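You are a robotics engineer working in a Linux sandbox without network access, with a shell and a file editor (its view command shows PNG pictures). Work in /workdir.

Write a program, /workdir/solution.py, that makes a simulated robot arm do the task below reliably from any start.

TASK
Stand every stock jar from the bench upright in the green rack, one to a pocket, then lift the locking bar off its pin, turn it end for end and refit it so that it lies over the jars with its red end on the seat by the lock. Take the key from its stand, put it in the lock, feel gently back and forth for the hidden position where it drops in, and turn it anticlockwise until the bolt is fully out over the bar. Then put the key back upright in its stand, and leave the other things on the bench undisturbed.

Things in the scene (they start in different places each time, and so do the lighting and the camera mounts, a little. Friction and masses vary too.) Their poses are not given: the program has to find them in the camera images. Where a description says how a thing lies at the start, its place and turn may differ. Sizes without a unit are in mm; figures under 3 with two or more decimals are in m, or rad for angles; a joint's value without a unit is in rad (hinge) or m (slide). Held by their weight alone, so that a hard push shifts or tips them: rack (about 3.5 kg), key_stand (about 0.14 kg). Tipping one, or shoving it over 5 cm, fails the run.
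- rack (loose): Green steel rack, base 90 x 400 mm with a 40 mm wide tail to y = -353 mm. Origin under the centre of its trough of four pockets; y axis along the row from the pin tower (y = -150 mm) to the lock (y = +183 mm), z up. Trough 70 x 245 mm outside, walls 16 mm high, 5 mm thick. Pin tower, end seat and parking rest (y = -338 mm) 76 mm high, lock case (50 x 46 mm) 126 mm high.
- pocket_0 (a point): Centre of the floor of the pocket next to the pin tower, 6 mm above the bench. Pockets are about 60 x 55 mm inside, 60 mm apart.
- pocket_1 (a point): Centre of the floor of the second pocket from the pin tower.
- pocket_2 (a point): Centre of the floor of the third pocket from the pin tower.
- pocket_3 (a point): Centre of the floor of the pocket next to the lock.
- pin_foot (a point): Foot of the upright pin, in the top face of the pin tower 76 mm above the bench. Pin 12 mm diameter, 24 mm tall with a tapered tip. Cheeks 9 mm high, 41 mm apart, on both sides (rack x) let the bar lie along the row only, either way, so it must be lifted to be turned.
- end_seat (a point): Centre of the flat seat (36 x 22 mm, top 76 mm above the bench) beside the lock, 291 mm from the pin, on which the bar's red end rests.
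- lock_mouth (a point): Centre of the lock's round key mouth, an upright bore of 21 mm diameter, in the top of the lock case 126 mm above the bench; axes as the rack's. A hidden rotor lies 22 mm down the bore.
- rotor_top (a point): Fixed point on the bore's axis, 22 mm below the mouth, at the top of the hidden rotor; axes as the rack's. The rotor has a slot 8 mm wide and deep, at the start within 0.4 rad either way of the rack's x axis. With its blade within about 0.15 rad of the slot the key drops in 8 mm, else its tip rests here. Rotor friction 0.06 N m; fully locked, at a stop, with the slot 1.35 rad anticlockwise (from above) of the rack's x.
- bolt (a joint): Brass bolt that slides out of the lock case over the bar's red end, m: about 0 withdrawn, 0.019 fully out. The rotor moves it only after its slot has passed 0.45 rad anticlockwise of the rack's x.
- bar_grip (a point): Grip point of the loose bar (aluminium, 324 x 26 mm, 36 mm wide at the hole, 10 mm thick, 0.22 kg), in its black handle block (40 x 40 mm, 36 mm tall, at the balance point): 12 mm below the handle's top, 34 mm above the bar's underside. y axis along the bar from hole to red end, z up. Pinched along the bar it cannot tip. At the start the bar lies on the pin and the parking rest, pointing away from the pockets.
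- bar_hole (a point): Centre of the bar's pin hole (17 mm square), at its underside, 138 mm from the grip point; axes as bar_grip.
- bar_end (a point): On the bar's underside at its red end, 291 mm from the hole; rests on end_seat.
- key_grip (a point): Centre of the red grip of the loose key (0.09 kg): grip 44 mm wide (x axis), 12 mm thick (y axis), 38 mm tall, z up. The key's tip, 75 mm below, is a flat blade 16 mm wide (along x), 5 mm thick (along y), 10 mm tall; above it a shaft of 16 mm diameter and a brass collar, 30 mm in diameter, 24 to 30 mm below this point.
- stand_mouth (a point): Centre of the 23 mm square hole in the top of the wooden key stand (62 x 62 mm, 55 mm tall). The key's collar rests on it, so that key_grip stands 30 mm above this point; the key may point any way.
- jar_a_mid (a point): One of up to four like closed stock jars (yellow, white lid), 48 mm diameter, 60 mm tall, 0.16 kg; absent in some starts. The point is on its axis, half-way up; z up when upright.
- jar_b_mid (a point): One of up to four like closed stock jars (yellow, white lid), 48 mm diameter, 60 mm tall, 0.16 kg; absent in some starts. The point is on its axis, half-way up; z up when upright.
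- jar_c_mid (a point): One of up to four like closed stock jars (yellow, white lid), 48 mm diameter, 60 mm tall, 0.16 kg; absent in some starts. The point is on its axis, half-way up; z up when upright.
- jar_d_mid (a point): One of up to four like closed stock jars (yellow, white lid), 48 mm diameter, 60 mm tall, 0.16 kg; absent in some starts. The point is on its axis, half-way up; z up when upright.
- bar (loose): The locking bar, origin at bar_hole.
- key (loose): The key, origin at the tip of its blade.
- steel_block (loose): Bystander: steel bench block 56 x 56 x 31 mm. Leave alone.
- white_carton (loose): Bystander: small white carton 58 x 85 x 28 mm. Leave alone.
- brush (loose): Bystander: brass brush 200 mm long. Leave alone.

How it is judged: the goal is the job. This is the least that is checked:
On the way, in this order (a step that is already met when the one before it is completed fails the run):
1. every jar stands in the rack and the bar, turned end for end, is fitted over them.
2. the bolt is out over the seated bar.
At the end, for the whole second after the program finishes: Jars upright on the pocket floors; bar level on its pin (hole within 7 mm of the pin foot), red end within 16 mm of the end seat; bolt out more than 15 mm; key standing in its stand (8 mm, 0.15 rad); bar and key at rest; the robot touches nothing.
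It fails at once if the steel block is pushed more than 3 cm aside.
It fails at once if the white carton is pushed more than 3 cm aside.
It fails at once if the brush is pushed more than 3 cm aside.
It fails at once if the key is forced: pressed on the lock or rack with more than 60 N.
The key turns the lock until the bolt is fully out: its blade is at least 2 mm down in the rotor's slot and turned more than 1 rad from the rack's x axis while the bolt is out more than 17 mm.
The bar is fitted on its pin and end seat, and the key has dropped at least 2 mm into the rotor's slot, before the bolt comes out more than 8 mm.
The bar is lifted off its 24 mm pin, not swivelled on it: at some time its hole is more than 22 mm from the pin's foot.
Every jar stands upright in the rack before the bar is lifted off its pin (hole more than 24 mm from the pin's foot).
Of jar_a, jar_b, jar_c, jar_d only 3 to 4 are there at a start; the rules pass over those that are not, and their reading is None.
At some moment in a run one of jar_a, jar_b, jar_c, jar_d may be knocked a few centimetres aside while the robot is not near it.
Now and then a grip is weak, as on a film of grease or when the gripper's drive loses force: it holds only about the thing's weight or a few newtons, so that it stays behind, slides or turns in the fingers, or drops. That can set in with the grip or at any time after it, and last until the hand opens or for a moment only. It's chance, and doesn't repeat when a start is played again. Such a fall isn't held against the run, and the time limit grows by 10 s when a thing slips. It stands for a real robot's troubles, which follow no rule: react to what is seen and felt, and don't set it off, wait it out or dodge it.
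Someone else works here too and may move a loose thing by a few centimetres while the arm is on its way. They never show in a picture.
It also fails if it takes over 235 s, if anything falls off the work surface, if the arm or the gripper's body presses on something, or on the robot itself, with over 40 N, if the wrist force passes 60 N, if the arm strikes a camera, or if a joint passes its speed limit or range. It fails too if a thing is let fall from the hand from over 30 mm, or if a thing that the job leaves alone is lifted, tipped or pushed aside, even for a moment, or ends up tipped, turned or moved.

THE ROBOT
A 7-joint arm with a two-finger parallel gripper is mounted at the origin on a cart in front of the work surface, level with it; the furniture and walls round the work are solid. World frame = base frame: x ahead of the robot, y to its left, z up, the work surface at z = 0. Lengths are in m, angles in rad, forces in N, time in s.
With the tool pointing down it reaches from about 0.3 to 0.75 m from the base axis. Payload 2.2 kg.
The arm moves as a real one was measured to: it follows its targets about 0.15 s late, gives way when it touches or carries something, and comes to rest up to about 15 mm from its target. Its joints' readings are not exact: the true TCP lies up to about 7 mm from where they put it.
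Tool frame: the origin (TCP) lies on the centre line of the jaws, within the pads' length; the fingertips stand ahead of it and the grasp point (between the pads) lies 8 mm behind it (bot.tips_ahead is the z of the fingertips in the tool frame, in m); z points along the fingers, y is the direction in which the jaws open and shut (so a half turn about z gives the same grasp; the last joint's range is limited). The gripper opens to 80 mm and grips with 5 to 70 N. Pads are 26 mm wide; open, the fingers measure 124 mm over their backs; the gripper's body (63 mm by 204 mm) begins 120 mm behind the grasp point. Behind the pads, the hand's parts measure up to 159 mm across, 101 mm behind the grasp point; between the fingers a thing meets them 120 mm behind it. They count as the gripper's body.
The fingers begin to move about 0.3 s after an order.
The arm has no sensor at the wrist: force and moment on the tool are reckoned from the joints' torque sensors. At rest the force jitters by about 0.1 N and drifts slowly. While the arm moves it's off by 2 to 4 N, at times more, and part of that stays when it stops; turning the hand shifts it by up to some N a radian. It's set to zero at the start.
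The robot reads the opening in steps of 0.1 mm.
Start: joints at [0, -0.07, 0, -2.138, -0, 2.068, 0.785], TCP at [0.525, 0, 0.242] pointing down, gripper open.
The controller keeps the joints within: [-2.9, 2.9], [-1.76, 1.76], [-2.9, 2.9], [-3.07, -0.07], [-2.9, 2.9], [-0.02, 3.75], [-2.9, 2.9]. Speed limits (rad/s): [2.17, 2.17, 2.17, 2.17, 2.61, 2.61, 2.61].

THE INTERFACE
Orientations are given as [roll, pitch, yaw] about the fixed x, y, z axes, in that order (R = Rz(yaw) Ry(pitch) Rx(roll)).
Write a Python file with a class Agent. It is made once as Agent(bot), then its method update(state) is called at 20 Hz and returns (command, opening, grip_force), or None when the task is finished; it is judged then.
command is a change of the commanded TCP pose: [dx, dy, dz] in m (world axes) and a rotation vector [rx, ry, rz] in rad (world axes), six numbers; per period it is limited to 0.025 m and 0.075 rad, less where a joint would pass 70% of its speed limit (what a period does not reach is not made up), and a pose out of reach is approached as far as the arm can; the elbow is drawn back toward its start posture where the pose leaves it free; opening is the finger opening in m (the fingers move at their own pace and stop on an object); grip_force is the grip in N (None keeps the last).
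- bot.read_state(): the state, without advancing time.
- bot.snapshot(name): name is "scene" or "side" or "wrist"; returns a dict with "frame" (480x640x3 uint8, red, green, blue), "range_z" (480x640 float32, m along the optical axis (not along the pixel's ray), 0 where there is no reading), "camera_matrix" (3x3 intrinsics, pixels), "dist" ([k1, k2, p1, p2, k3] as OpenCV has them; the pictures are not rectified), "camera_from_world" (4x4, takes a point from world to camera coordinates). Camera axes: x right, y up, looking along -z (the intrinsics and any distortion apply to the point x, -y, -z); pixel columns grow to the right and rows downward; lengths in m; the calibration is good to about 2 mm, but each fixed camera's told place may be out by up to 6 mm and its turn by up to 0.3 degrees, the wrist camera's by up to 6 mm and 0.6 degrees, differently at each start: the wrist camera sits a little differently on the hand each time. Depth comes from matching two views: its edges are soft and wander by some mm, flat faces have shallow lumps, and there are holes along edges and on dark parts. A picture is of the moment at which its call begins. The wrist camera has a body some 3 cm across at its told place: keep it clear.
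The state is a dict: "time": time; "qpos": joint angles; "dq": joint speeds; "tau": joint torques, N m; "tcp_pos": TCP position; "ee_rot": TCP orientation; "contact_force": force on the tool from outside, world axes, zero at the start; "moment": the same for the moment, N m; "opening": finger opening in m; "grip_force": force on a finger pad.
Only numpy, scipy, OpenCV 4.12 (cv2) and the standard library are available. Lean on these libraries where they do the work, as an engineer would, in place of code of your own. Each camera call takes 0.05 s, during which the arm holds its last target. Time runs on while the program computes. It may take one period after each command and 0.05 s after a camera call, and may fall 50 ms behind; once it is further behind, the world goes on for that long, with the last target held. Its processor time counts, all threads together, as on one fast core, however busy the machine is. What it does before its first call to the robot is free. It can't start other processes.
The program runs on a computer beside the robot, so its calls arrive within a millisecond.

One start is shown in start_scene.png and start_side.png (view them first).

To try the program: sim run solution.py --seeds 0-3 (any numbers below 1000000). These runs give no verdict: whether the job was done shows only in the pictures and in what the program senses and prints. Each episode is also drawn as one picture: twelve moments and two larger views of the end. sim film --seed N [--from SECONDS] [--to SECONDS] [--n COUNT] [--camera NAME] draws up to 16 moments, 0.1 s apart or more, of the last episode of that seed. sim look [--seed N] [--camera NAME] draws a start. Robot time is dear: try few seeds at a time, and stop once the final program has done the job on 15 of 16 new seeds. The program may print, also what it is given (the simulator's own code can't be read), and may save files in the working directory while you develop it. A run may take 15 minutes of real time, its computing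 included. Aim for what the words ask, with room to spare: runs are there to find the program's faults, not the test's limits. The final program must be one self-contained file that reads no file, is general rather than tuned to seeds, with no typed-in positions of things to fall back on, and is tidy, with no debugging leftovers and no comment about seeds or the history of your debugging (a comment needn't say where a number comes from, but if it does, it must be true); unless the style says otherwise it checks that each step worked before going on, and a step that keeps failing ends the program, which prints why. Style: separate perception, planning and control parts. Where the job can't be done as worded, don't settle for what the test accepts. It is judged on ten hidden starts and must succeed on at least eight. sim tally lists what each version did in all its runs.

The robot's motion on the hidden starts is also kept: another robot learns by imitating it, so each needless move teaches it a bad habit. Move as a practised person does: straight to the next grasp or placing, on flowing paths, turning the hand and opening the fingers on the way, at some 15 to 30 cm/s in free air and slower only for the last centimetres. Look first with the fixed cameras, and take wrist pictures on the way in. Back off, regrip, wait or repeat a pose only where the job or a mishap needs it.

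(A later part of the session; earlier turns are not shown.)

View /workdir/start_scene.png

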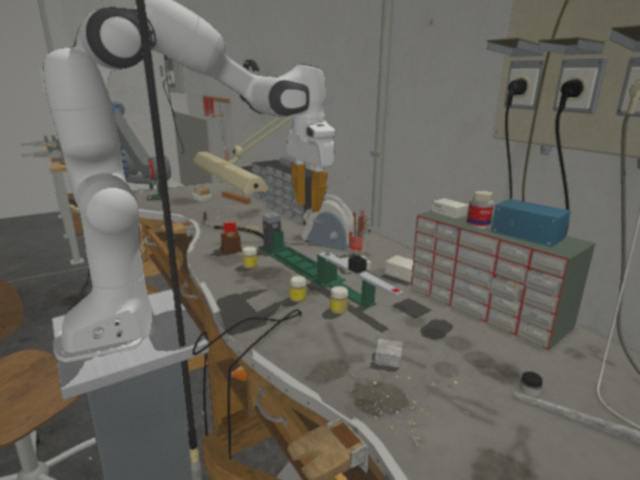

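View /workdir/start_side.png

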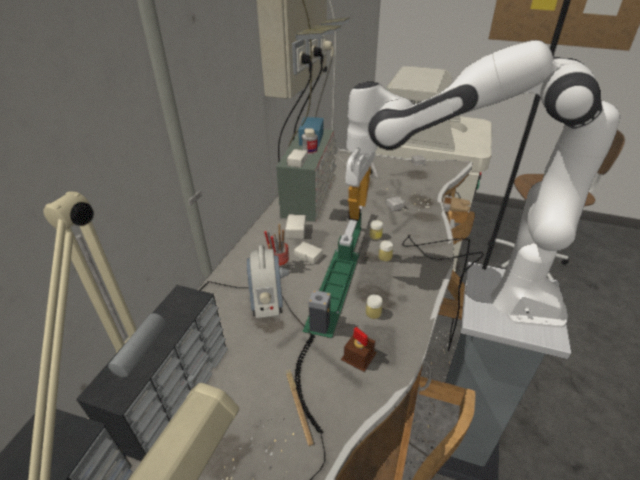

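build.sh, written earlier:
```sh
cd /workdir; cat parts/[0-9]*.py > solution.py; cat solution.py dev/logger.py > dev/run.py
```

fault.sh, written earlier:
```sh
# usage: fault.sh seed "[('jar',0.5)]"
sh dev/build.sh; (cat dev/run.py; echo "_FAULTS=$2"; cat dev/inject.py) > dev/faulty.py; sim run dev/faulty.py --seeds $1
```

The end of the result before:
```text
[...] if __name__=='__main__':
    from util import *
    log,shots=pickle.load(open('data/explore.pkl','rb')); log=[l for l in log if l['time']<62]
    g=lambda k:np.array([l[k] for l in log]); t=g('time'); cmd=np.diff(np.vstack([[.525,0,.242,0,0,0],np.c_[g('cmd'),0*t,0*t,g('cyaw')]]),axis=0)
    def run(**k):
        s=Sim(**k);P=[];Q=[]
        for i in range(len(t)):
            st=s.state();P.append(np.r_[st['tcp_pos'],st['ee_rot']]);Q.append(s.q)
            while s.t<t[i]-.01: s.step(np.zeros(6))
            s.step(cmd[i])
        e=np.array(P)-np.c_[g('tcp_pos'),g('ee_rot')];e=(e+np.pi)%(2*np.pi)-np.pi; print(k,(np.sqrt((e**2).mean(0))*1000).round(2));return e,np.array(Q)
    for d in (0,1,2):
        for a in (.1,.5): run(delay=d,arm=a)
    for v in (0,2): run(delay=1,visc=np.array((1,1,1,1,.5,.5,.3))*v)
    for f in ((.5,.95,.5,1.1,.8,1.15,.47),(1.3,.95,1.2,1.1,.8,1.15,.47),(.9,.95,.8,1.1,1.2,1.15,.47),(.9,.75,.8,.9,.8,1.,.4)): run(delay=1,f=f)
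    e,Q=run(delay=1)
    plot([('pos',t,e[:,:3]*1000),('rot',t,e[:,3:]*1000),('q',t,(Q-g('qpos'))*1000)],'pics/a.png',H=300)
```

```bash
cd /workdir && cat > /tmp/e6.py <<'E'
import sys; sys.path.append('dev')
from ed import sub
s=open('parts/3b_plan.py').read()
a=s.index("def reachable"); b=s.index("Hop = named")
sub('3b_plan',s[a:b],'''def reachable(stance):
    """Whether the arm can tilt its hand into this stance with room in every joint."""
    joints = START_JOINTS.copy()
    joints[0] = np.arctan2(stance[1], stance[0])
    joints[6] += joints[0] - stance[5]
    free = [0, 1, 3, 4, 5, 6]       # the controller draws the third joint back to zero
    for share in (0, 0, *np.linspace(0, 1, 2 + int(norm(stance[3:5]) / 0.15)), 1, 1):
        pose, jacobian, _ = kinematics(joints)
        miss = twist_between(pose, stance_pose(stance * [1, 1, 1, share, share, 1]))
        step = np.linalg.lstsq(jacobian[:, free], miss, rcond=0.01)[0]
        joints[free] += step / max(1.0, norm(step) / 0.8)
    return bool(norm(miss) < 0.003 and np.all((joints > JOINT_LOW) & (joints < JOINT_HIGH)))


''')
sub('0_head','''JOINT_LOW = np.array([-2.9, -1.76, -2.9, -3.07, -2.9, -0.02, -2.9])
JOINT_HIGH = np.array([2.9, 1.76, 2.9, -0.07, 2.9, 3.75, 2.9])
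''','''# The range that is used: inside the limits, and short of a straight elbow or wrist.
JOINT_LOW = np.array([-2.0, -1.6, -2.0, -2.95, -1.9, 0.5, -2.75])
JOINT_HIGH = np.array([2.0, 1.6, 2.0, -0.6, 1.9, 2.95, 2.75])
''')
sub('4a_arm','''        error = np.clip(twist_between(self.pose, due), -self.ERROR_LIMIT, self.ERROR_LIMIT)
        error *= self.stiff * [1, 1, 1, 0.5, 0.5, 1]
''','''        error = twist_between(self.pose, due) * self.stiff
        self.make_up(error)
        error = np.clip(error, -self.ERROR_LIMIT, self.ERROR_LIMIT) * [1, 1, 1, 0.5, 0.5, 1]
''')
sub('4a_arm','''    def impedance(self):''','''    def make_up(self, error):
        """A large error that lasts shows that the controller has dropped part of a command."""
        excess = error - np.clip(error, -self.ASTRAY, self.ASTRAY)
        self.time_astray = self.time_astray + PERIOD if excess.any() else 0.0
        if self.time_astray > 0.35:
            self.commanded = displaced(self.commanded, -0.1 * error * (excess != 0))

    def impedance(self):''')
sub('4a_arm','''    JOINT_SPRING = ''','''    ASTRAY = np.array([0.007, 0.007, 0.007, 0.035, 0.035, 0.035])
    JOINT_SPRING = ''')
sub('4a_arm','''self.extra_lead, self.load_weight = 0.0, 0.0''','''self.extra_lead = self.load_weight = self.time_astray = 0.0''')
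sub('4b_skills','''            raise Mishap(f"the hand met a force of {norm(arm.force):.0f} N")
''','''            raise Mishap(f"the hand met a force of {norm(arm.force):.0f} N")
        if arm.time_astray > 1.5:
            arm.path, arm.time_astray = Path(arm.stance), 0.0
            raise Mishap("the arm does not follow its path")
''')
sub('4b_skills','''        yield from self.wait(0.8, lambda: norm((arm.stance - arm.path.at(arm.time - arm.LAG))[:2]) < 0.0018)
''','''        yield from self.wait(0.8, lambda: self.off_line() < 0.0018)
        if self.off_line() > 0.005:
            raise Mishap("the hand does not come into line")
''')
sub('4b_skills','''    def stop_here(self):''','''    def off_line(self):
        """How far the hand is to one side of its path."""
        arm = self.arm
        return norm((arm.stance - arm.path.at(arm.time - arm.LAG))[:2])

    def stop_here(self):''')
E
python3 /tmp/e6.py; sh dev/build.sh; cat > /tmp/r.py <<'E'
import sys; sys.path.insert(0,'.')
from solution import *
import time
for r in (.3,.33,.36,.45,.55,.65,.7,.75,.8):
  for z in (.03,.2):
    print(r,z,''.join('#' if reachable(np.array([r*.8,r*.6,z,0,0,.64+.785+y])) else '.' for y in np.linspace(-3,3,13)),end='   ')
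    for tilt in (.6,.8,1.0,1.2):
        print(''.join('#' if reachable(np.array([r,0,z,tilt*np.cos(a),tilt*np.sin(a),.785])) else '.' for a in np.arange(16)*np.pi/8),end=' ')
    print()
t=time.time(); reachable(np.array([.5,.2,.1,0,0,1.])); print(time.time()-t)
E
python3 /tmp/r.py
```

```text
0.3 0.03 .............   #########....... ##########.....# ##########.....# ###########...## 
0.3 0.2 .###########.   ##########.....# ##########.....# ##########.....# ##########.....# 
0.33 0.03 .###########.   ##########.....# ##########.....# ##########.....# ###########...## 
0.33 0.2 .###########.   ##########.....# ##########.....# ##########.....# ##########.....# 
0.36 0.03 .###########.   ###########...## ###########...## ###########...## ###########...## 
0.36 0.2 .###########.   ##########.....# ##########.....# ##########.....# ##########.....# 
0.45 0.03 .###########.   ###########...## ###########...## ###########...## ###########...## 
0.45 0.2 .###########.   ############.### ############.### ###########...## ###########...## 
0.55 0.03 .###########.   ###########...## ###########...## ###...#####...## ##.....####...## 
0.55 0.2 .###########.   ############.### ####.#######.### ###...#####...## ##.....####...## 
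0.65 0.03 .###########.   ###...#####...## ##.....####...## #.......###...## #.......###...## 
0.65 0.2 .###########.   ##.....#####.### ##.....#####.### ##.....####...## #.......###...## 
0.7 0.03 .###########.   ##.....####...## #.......###...## #.......###...## #.......###...## 
0.7 0.2 .###########.   ##.....#####.### #.......####.### #.......###...## #.......###...## 
0.75 0.03 .###########.   #.......####.### #.......###...## .........##...## .........##...## 
0.75 0.2 .###########.   #.......######## #.......####.### #.......###...## .........##...## 
0.8 0.03 .###########.   .........##...## .........##...## .........##...## .........##...## 
0.8 0.2 .............   ................ ................ ................ ................ 
0.0027170181274414062
```

```bash
cd /workdir && cat >> dev/inject.py <<'E'
if _FAULTS[0][0]=='key':      # key-only trial
    def _next(self):
        load=self.hand.load
        if load and load.is_square and not self.locked: self.locked=True; return 'locking',self.work_lock
        if not self.locked or not self.scene.key_is_in_stand: return 'key',self.return_key if load else self.fetch_key
        return 'done',None
    Job.next_step=_next
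E
sh dev/fault.sh 9-11 "[('key',0.8)]"
```

```text
seed 9: ran (15.74 s, 0.29 s of it while the program computed)
  peaks (forces smoothed over 0.04 s; joint_speed as a share of its limit): {'wrist_N': 3.66, 'joint_speed': 0.49}
  printed:
    inject 4.21 key [ 4.88e-01  4.72e-01  1.86e-01  2.00e-03 -5.00e-03  2.47e+00]
    5.1 s, locking: the key slipped out of the fingers
    14.4 s: the job is done
    /workdir/data/run_91363.pkl
seed 10: ran (10.42 s, 1.37 s of it while the program computed)
  peaks (forces smoothed over 0.04 s; joint_speed as a share of its limit): {'wrist_N': 2.61, 'joint_speed': 0.43}
  printed:
    inject 3.45 key [ 0.533  0.33   0.187 -0.002 -0.009 -0.247]
    4.3 s, locking: the key slipped out of the fingers
    5.5 s, key: the key lies so that the hand cannot take it
    6.1 s, key: the key lies so that the hand cannot take it
    6.5 s, key: the key lies so that the hand cannot take it
    7.0 s, key: the key lies so that the hand cannot take it
    7.5 s, key: the key lies so that the hand cannot take it
    7.9 s, key: the key lies so that the hand cannot take it
    8.4 s, key: the key lies so that the hand cannot take it
    8.9 s, key: the key lies so that the hand cannot take it
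    8.9 s: giving up: key failed 8 times; the last time: the key lies so that the hand cannot take it
    /workdir/data/run_71423.pkl
seed 11: ran (6.07 s, 0.07 s of it while the program computed)
  peaks (forces smoothed over 0.04 s; joint_speed as a share of its limit): {'wrist_N': 2.06, 'joint_speed': 0.3}
  printed:
    2.7 s, locking: the key slipped out of the fingers
    4.8 s: the job is done
    /workdir/data/run_84490.pkl
seed 9 drawn, picture: /workdir/pics/film_26_9.png
seed 10 drawn, picture: /workdir/pics/film_26_10.png
seed 11 drawn, picture: /workdir/pics/film_26_11.png
3 run
```

```bash
cd /workdir && python3 dev/shots.py 71423 4.3 5.6 | cut -c1-150 | tail -12; cp pics/b.png pics/b1.png;  python3 dev/pl.py 91363 5 15; python3 dev/shots.py 84490 0 5 | cut -c1-150 | tail
```

View /workdir/pics/b1.png

View /workdir/pics/film_26_9.png

View /workdir/pics/a.png

```text
    KEY good [668.57 229.38  10.02] d [  3.95   5.25  -1.64  -6.37 -14.82  21.89] sup 0.96 stray 0.00 hol 0.00 [0.29 0.23]
    KEY good [668.54 229.39  10.05] d [-0.03  0.    0.03 -5.88  1.38  1.1 ] sup 0.97 stray 0.00 hol 0.00 [0.3  0.24]
    KEY good [668.55 229.38  10.  ] d [  3.93   5.25  -1.67 -91.48 -89.62 372.7 ] sup 0.98 stray 0.00 hol 0.00 [0.29 0.23]
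    KEY good [668.54 229.39  10.05] d [-0.01  0.    0.05 -0.09 -1.86  0.17] sup 0.97 stray 0.00 hol 0.00 [0.3  0.24]
    KEY good [668.57 229.38  10.04] d [  3.95   5.24  -1.63  99.46 122.81 237.35] sup 0.97 stray 0.00 hol 0.00 [0.29 0.23]
    KEY good [668.54 229.39  10.05] d [-0.03  0.01  0.02  0.07 -0.53  1.28] sup 0.97 stray 0.00 hol 0.00 [0.3  0.24]
    KEY good [668.62 229.37  10.02] d [   4.      5.23   -1.65 -196.59 -248.6   158.  ] sup 1.00 stray 0.00 hol 0.00 [0.29 0.23]
    KEY good [668.54 229.39  10.05] d [-0.08  0.02  0.04 -0.84 -3.17 -1.89] sup 0.97 stray 0.00 hol 0.00 [0.3  0.24]
    KEY BAD [668.78 228.26  14.16] d [   4.16    4.12    2.49 -340.18  121.94   78.28] sup 0.77 stray 0.18 hol 0.11 [0.33 0.29]
    KEY BAD [668.77 228.38  13.69] d [-0.01  0.13 -0.47 -9.   13.51 -0.71] sup 0.75 stray 0.17 hol 0.09 [0.34 0.35]
    KEY good [668.58 229.38  10.01] d [   3.96    5.24   -1.65  -93.93 -176.37 -192.35] sup 1.00 stray 0.00 hol 0.00 [0.29 0.22]
    KEY good [668.54 229.39  10.05] d [-0.04  0.01  0.04 -1.71  0.08 -0.2 ] sup 0.97 stray 0.00 hol 0.00 [0.3  0.24]
5.01 travel/wait | 5.06 wait | 6.11 look_for/look | 6.26 travel/wait | 7.09 travel/look | 7.14 travel/wait | 7.49 travel/look | 7.54 take/wait | 8.39 travel/wait | 10.84 travel/look | 10.89 travel/wait | 11.24 travel/look | 11.29 lower/wait_for_path/wait | 11.39 lower/wait | 13.09 wait_until_open/wait | 13.54 look | 13.59 wait | 14.44  |     STAND good [429.92 255.12  55.26] d [  0.04 -11.28   0.26   0.19  -0.13 666.1 ] sup 0.97 stray 0.02 hol 0.00 [0.67 0.7 ]
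    KEY good [431.63 254.22  84.34] d [ 3.22 -3.32 -1.16  0.06  0.03 66.43] sup 0.83 stray 0.01 hol 0.00 [0.8  0.92]
t 1.07 wrist
    STAND good [429.6  257.11  55.31] d [-0.47  2.23 -0.2   0.1   0.07  8.51] sup 1.00 stray 0.00 hol 0.02 [0.23 0.3 ]
    KEY good [430.47 256.54  85.14] d [  0.4    1.66  -0.37   0.77   0.19 -91.05] sup 0.95 stray 0.00 hol 0.02 [0.33 0.25]
t 1.48 wrist
    STAND good [430.2  256.34  55.34] d [  0.6   -0.77   0.04  -0.06   0.1  -15.23] sup 1.00 stray 0.00 hol 0.00 [0.23 0.25]
    KEY good [430.14 257.7   85.12] d [-0.34  1.16 -0.02 -0.    0.58 22.13] sup 0.94 stray 0.02 hol 0.00 [0.45 0.23]
t 3.92 wrist
    KEY good [430.39 257.22  84.45] d [ -2.91  -0.83  -0.89   0.01   0.04 -23.03] sup 1.00 stray 0.00 hol 0.00 [0.44 0.19]
```

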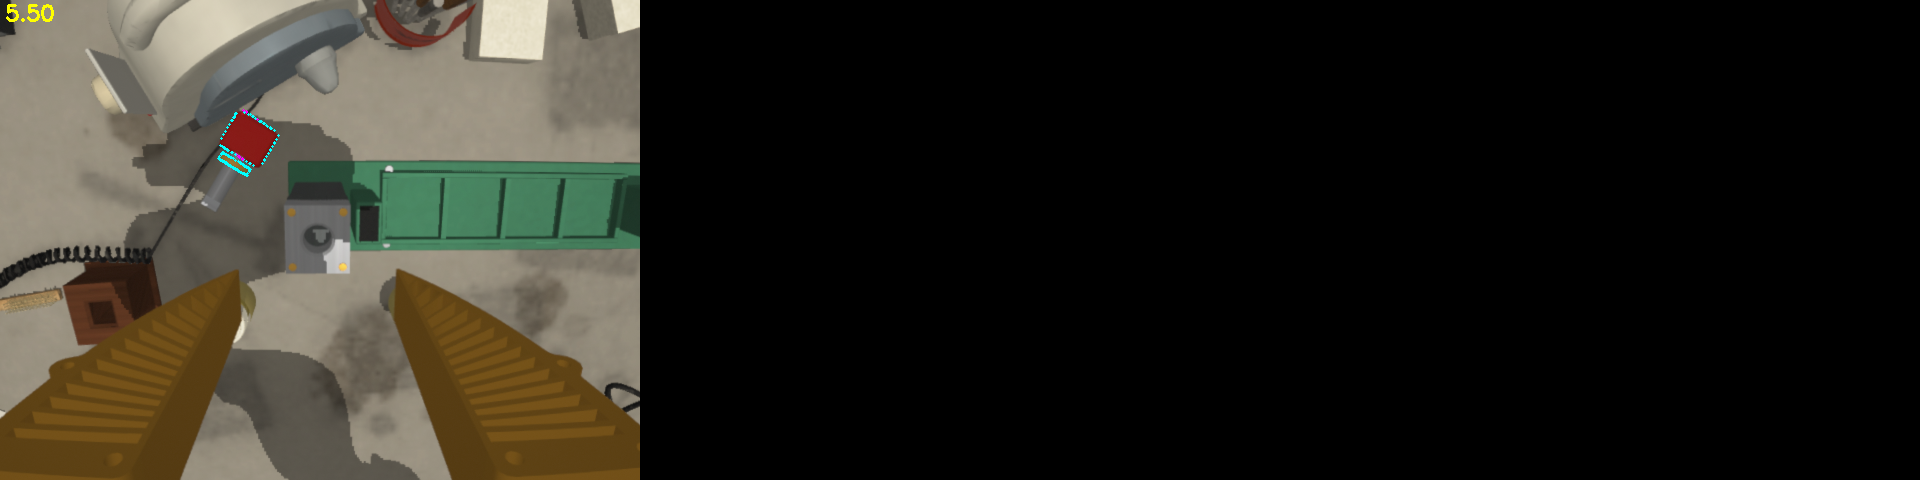

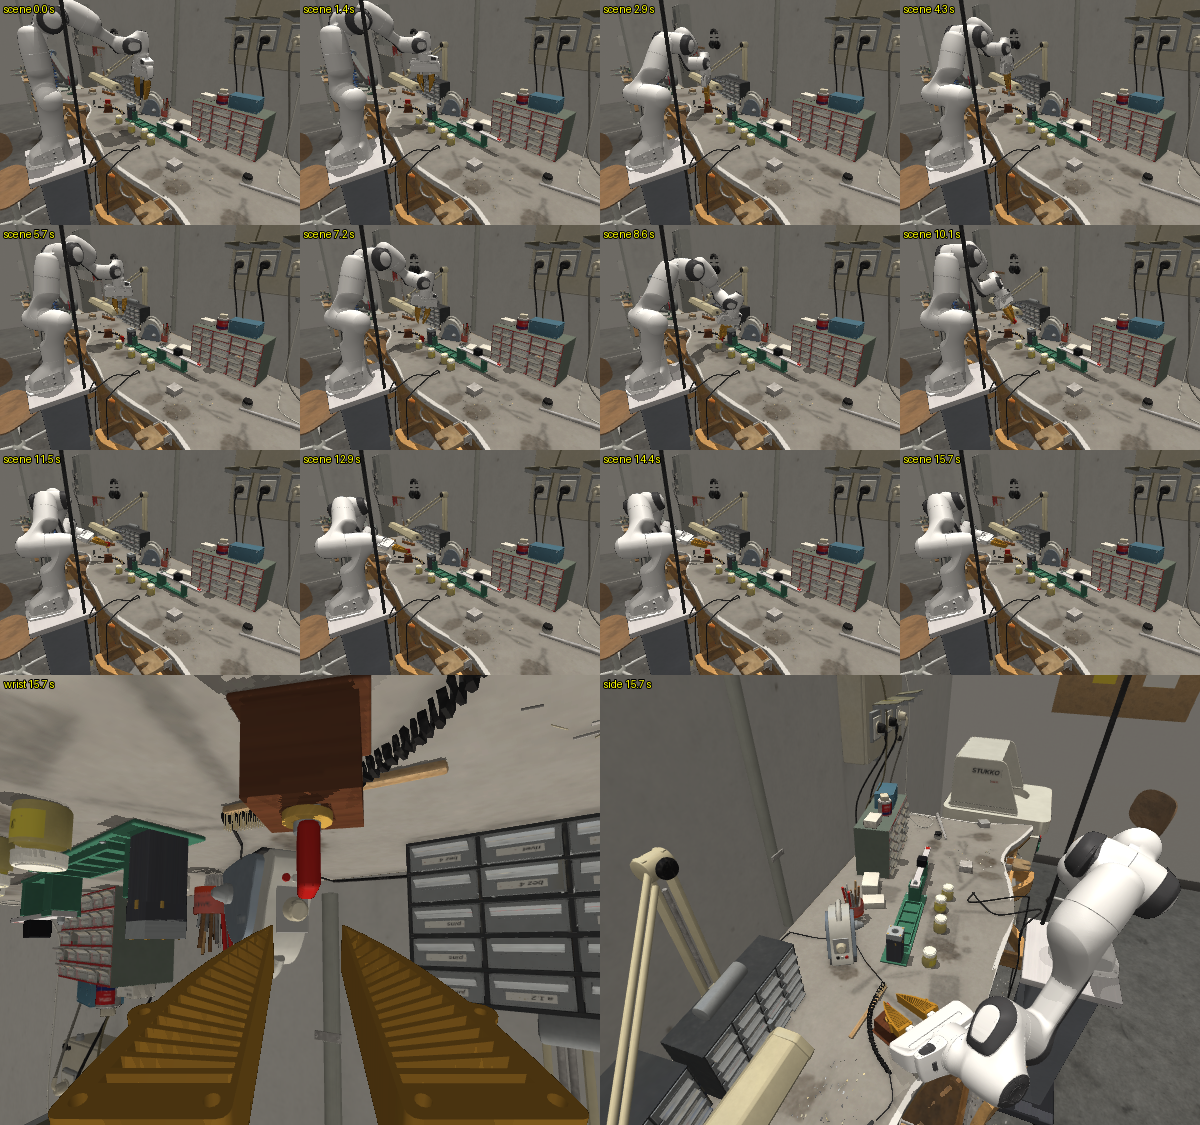

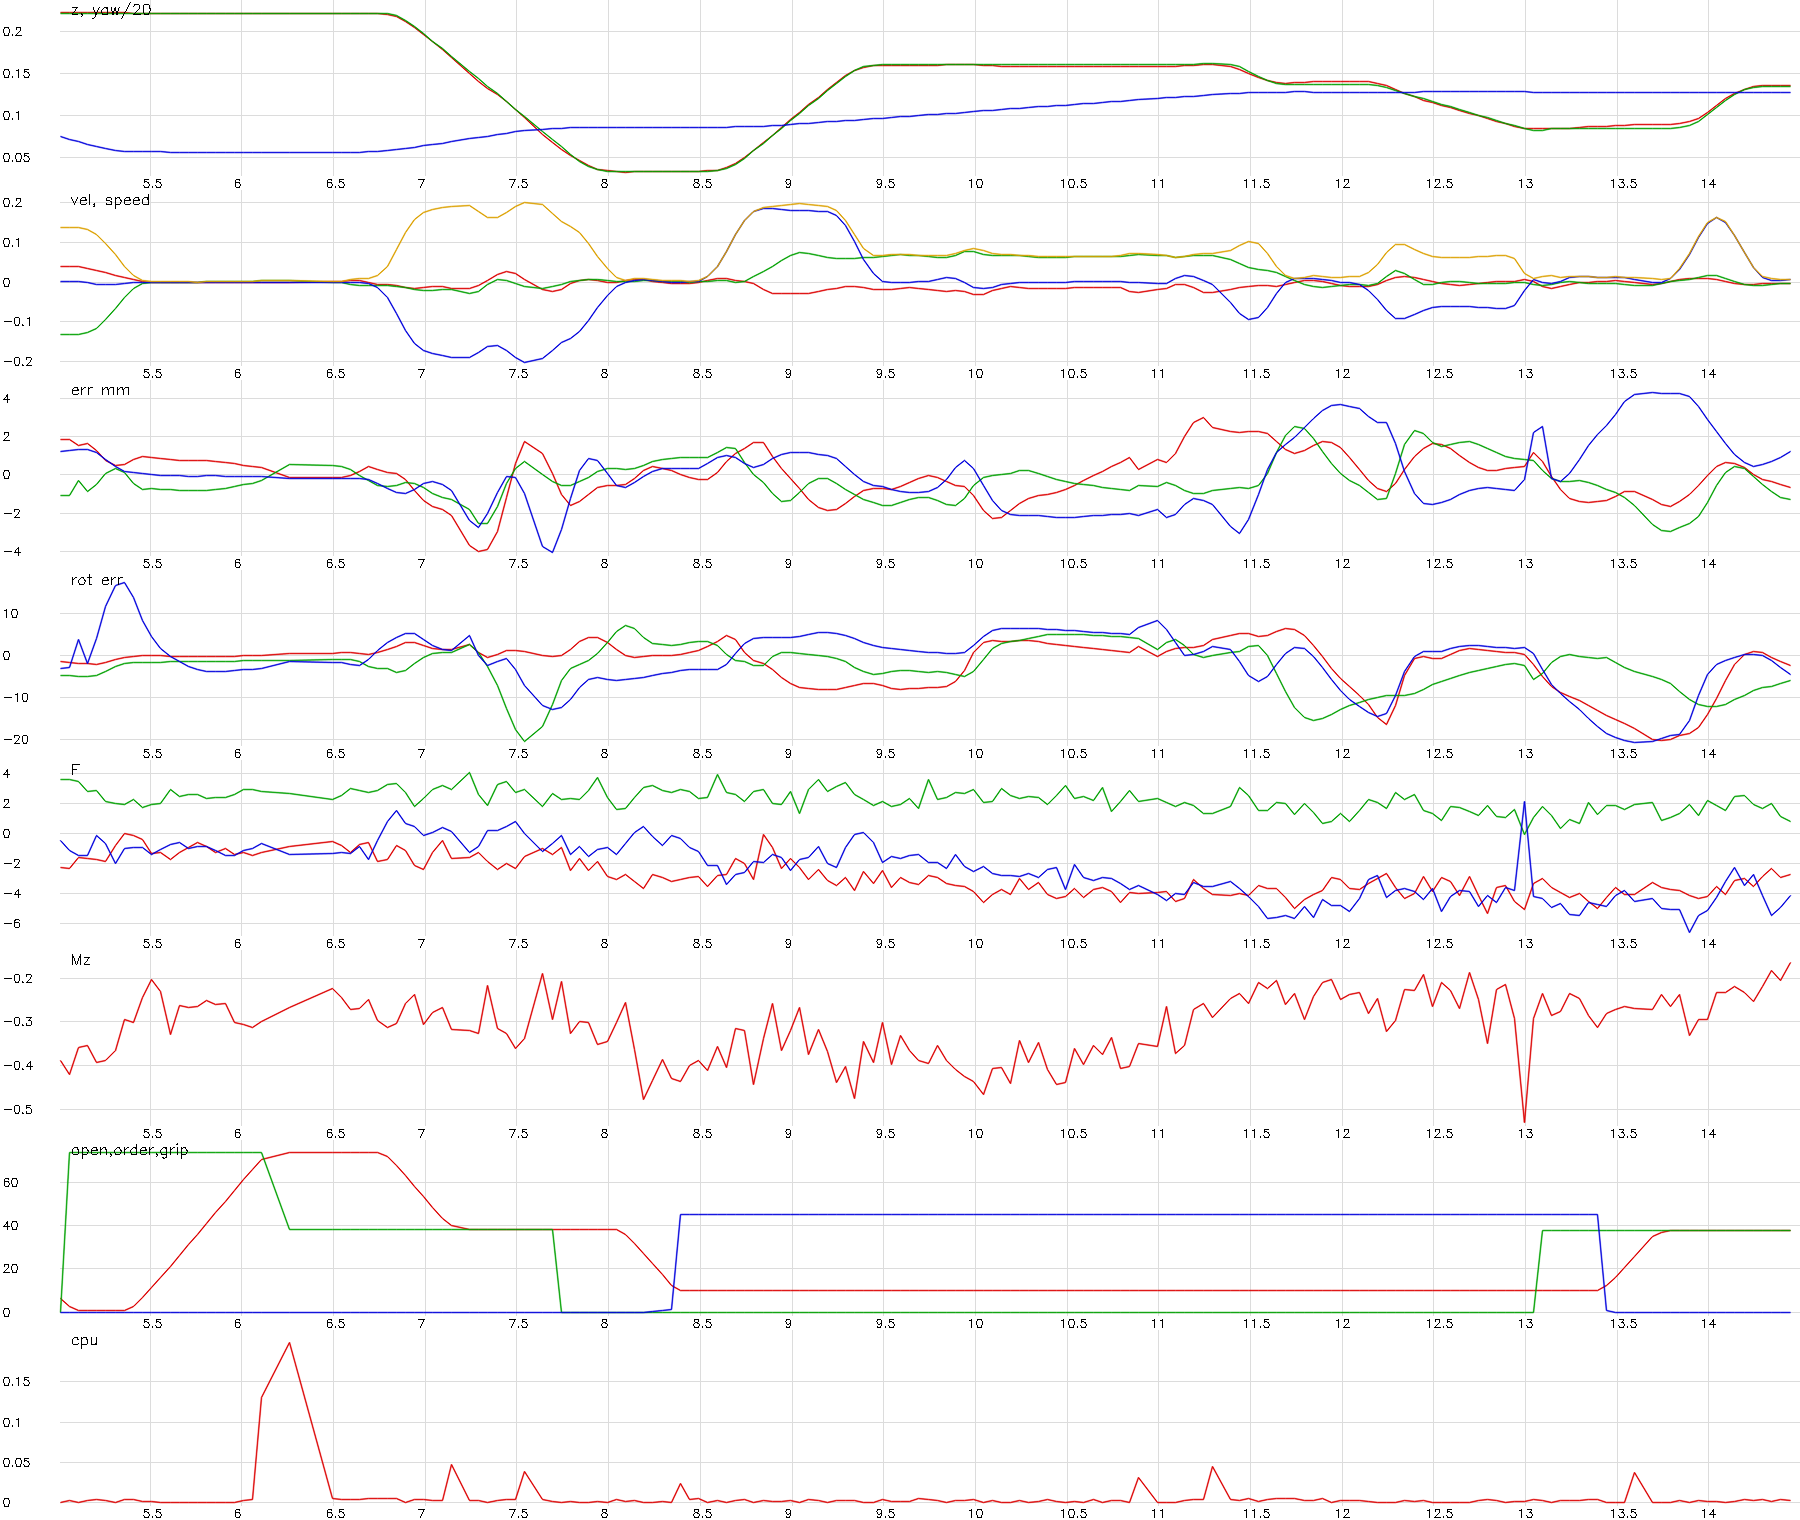

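```bash
cd /workdir && cat > /tmp/e7.py <<'E'
import sys; sys.path.append('dev')
from ed import sub
s=open('parts/3b_plan.py').read()
a=s.index("    slants = (0.0,)"); b=s.index("    raise Mishap(f\"the {kind.name} lies so")
sub('3b_plan',s[a:b],'''    # A fallen thing is taken at a slant, which shares the turn upright between taking and placing.
    slants = (0.0,) if lean_of(thing.pose) < 0.45 else np.outer([0, 0.45, 0.75, 0.95, 1.2, 1.55], [1, -1]).flat[1:]
    options = []
    for jaws, axis in pinches:
        width = 2 * kind.shape.parts[0].half[axis]
        opening = min(width + 0.026, 0.08)
        body = hand_points(opening)
        for slant in slants:
            approach = turn(jaws * slant) @ -UP
            on_thing = make_pose(kind.reach * approach, np.c_[np.cross(jaws, approach), jaws, approach])
            pose = make_pose(thing.pose[:3, 3], rotation) @ on_thing
            if pose[2, 2] > -np.cos(1.2) or abs(pose[2, 1]) > 0.65:
                continue
            stance = hand_stance(pose)
            overlap = max(lowest_height(stance, body, obstacles) + 0.002 - stance[2], 0.0)
            stance[2] += min(overlap, 0.015)
            cannot_stand = abs(slant) > CROSSWISE or apply(on_thing, body)[:, 2].min() < kind.shape.low[2] + 0.003
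            cost = (150 * overlap + 0.2 * abs(stance[5] - yaw) + slant ** 2 + stance[3:5] @ stance[3:5]
                    + 2 * abs(pose[2, 1]) + 1.5 * (axis != kind.jaws[0]) + 2 * cannot_stand)
            options.append((cost, Grasp(stance, jaws, width, opening)))
    for _, grasp in sorted(options, key=lambda option: option[0]):
        if reachable(grasp.stance):
            return grasp
''')
a=s.index("def bench_poses"); b=s.index("def viewing_stance")
sub('3b_plan',s[a:b],'''def bench_poses(load):
    """Poses on the bench, well within reach, in which to put down a load that is held askew.

    It is stood up if the grasp allows; else it is laid with its top to one side, where it is easy to take.
    """
    poses = []
    for bearing in np.linspace(-0.6, 0.6, 11):
        if load.slant < CROSSWISE:
            rotations = [turn(UP * yaw) for yaw in np.arange(8) * np.pi / 4]
        else:
            lying = DOWN @ load.held[:3, :3]
            heading = bearing - np.arctan2(lying[1, 2], lying[0, 2])
            rotations = [turn(UP * (heading + side)) @ lying for side in (-1.3, 1.3)]
        for rotation in rotations:
            height = 0.003 - (load.kind.shape.sparse_skin @ rotation[2]).min()
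            poses += [make_pose([radius * np.cos(bearing), radius * np.sin(bearing), height], rotation)
                      for radius in (0.40, 0.45, 0.50, 0.55)]
    return poses


''')
sub('3b_plan','''Grasp = namedtuple(''','''CROSSWISE = 1.35        # a thing held at a greater slant than this cannot be stood up
Grasp = namedtuple(''')
sub('2b_find','''    @property
    def is_square(self):''','''    @property
    def slant(self):
        """The angle between the fingers and the thing's upright axis."""
        return np.pi - lean_of(self.held)

    @property
    def is_square(self):''')
sub('2b_find','''self.held[2, 2] < -np.cos(0.25)''','''self.slant < 0.25''')
s=open('parts/5_job.py').read()
a=s.index("    def next_step"); b=s.index("    def take_stock")
sub('5_job',s[a:b],'''    def next_step(self):
        """The stage that the job is at, and the step that is due."""
        scene, load = self.scene, self.hand.load
        if load is None:
            kind = (JAR_KIND if scene.loose_jars else BAR_KIND if not scene.bar_is_fitted
                    else KEY_KIND if not (self.locked and scene.key_is_in_stand) else None)
        else:
            kind = load.kind
        if kind is JAR_KIND:
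            stage = f"racking jar {len(scene.jars) - len(scene.loose_jars) + 1}"
            fetch, place = self.fetch_jar, self.place_jar
        elif kind is BAR_KIND:
            stage, fetch, place = "turning the bar", self.fetch_bar, self.fit_bar
        elif kind is KEY_KIND and self.locked:
            stage, fetch, place = "returning the key", self.fetch_key, self.return_key
        elif kind is KEY_KIND:
            stage, fetch, place = "locking", self.fetch_key, self.work_lock
        else:
            return "done", None
        if load is None:
            return stage, fetch
        if load.is_square:
            return stage, place
        return stage, self.return_key if kind is KEY_KIND and load.slant < CROSSWISE else self.put_on_bench

''')
sub('5_job','''    def stand_on_bench(self):
        """Stand a load that is held askew on a free spot, to be taken again from its top."""''','''    def put_on_bench(self):
        """Put a load that is held askew on a free spot, to be taken again in a better way."""''')
sub('5_job','''choose_placing([displaced(pose, rise(0.003)) for pose in bench_poses(load.kind)], load.held,
                                load.width + 0.028, load.points(), self.arm.stance, self.scene.obstacles(margin=0.04))''','''choose_placing(bench_poses(load), load.held, load.width + 0.028, load.points(), self.arm.stance,
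                                self.scene.obstacles(margin=0.04))''')
E
python3 /tmp/e7.py; sed -i "s/return 'key',self.return_key if load else self.fetch_key/return 'key',(self.return_key if load.slant<CROSSWISE else self.put_on_bench) if load else self.fetch_key/" dev/inject.py; sh dev/fault.sh 10 "[('key',0.8)]";  sh dev/fault.sh 12 "[('jar',0.3),('jar',0.4),('jar',0.5),('jar',0.35),('jar',0.55),('bar',1.5)]"
```

```text
seed 10: ran (16.07 s, 1.32 s of it while the program computed)
  peaks (forces smoothed over 0.04 s; joint_speed as a share of its limit): {'wrist_N': 55.24, 'joint_speed': 0.46}; upsets: ['jar_c knocked at 14.0 s']
  printed:
    inject 3.37 key [ 0.533  0.33   0.187 -0.001 -0.009 -0.249]
    4.2 s, locking: the key slipped out of the fingers
    8.3 s, key: a finger came down on something at the key
    9.3 s, key: a finger came down on something at the key
    9.4 s, key: the hand met a force of 38 N
    10.9 s, key: a finger came down on something at the key
    11.0 s, key: the hand met a force of 36 N
    12.2 s, key: a finger came down on something at the key
    13.5 s, key: the hand met a force of 24 N
    14.7 s, key: a finger came down on something at the key
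    14.7 s: giving up: key failed 8 times; the last time: a finger came down on something at the key
    /workdir/data/run_71423.pkl
seed 10 drawn, picture: /workdir/pics/film_27_10.png
1 run
seed 12: ran (93.05 s, 1.0 s of it while the program computed)
  peaks (forces smoothed over 0.04 s; joint_speed as a share of its limit): {'wrist_N': 56.47, 'joint_speed': 0.69}; upsets: ['jar_a knocked at 13.7 s']
  printed:
    inject 2.95 jar [ 4.640e-01 -3.520e-01  4.200e-02  1.000e-03 -5.000e-03  1.555e+00]
    inject 3.1 jar [ 4.650e-01 -3.530e-01  6.800e-02 -1.000e-03 -5.000e-03  1.557e+00]
    inject 3.2 jar [ 0.465 -0.354  0.087 -0.    -0.006  1.557]
    inject 3.25 jar [ 0.464 -0.353  0.097  0.    -0.006  1.557]
    inject 3.3 jar [ 4.640e-01 -3.530e-01  1.060e-01  1.000e-03 -6.000e-03  1.558e+00]
    4.2 s, racking jar 1: the jar slipped out of the fingers
    15.9 s, racking jar 1: the hand met a force of 23 N
    17.6 s, racking jar 1: the arm does not follow its path
    27.9 s, racking jar 2: the wrist camera does not show what the hand is going for
    inject 55.57 bar [ 0.469 -0.037  0.178  0.008 -0.006  1.137]
    56.4 s, turning the bar: the bar slipped out of the fingers
    91.6 s: the job is done
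    /workdir/data/run_92870.pkl
seed 12 drawn, picture: /workdir/pics/film_28_12.png
1 run
```

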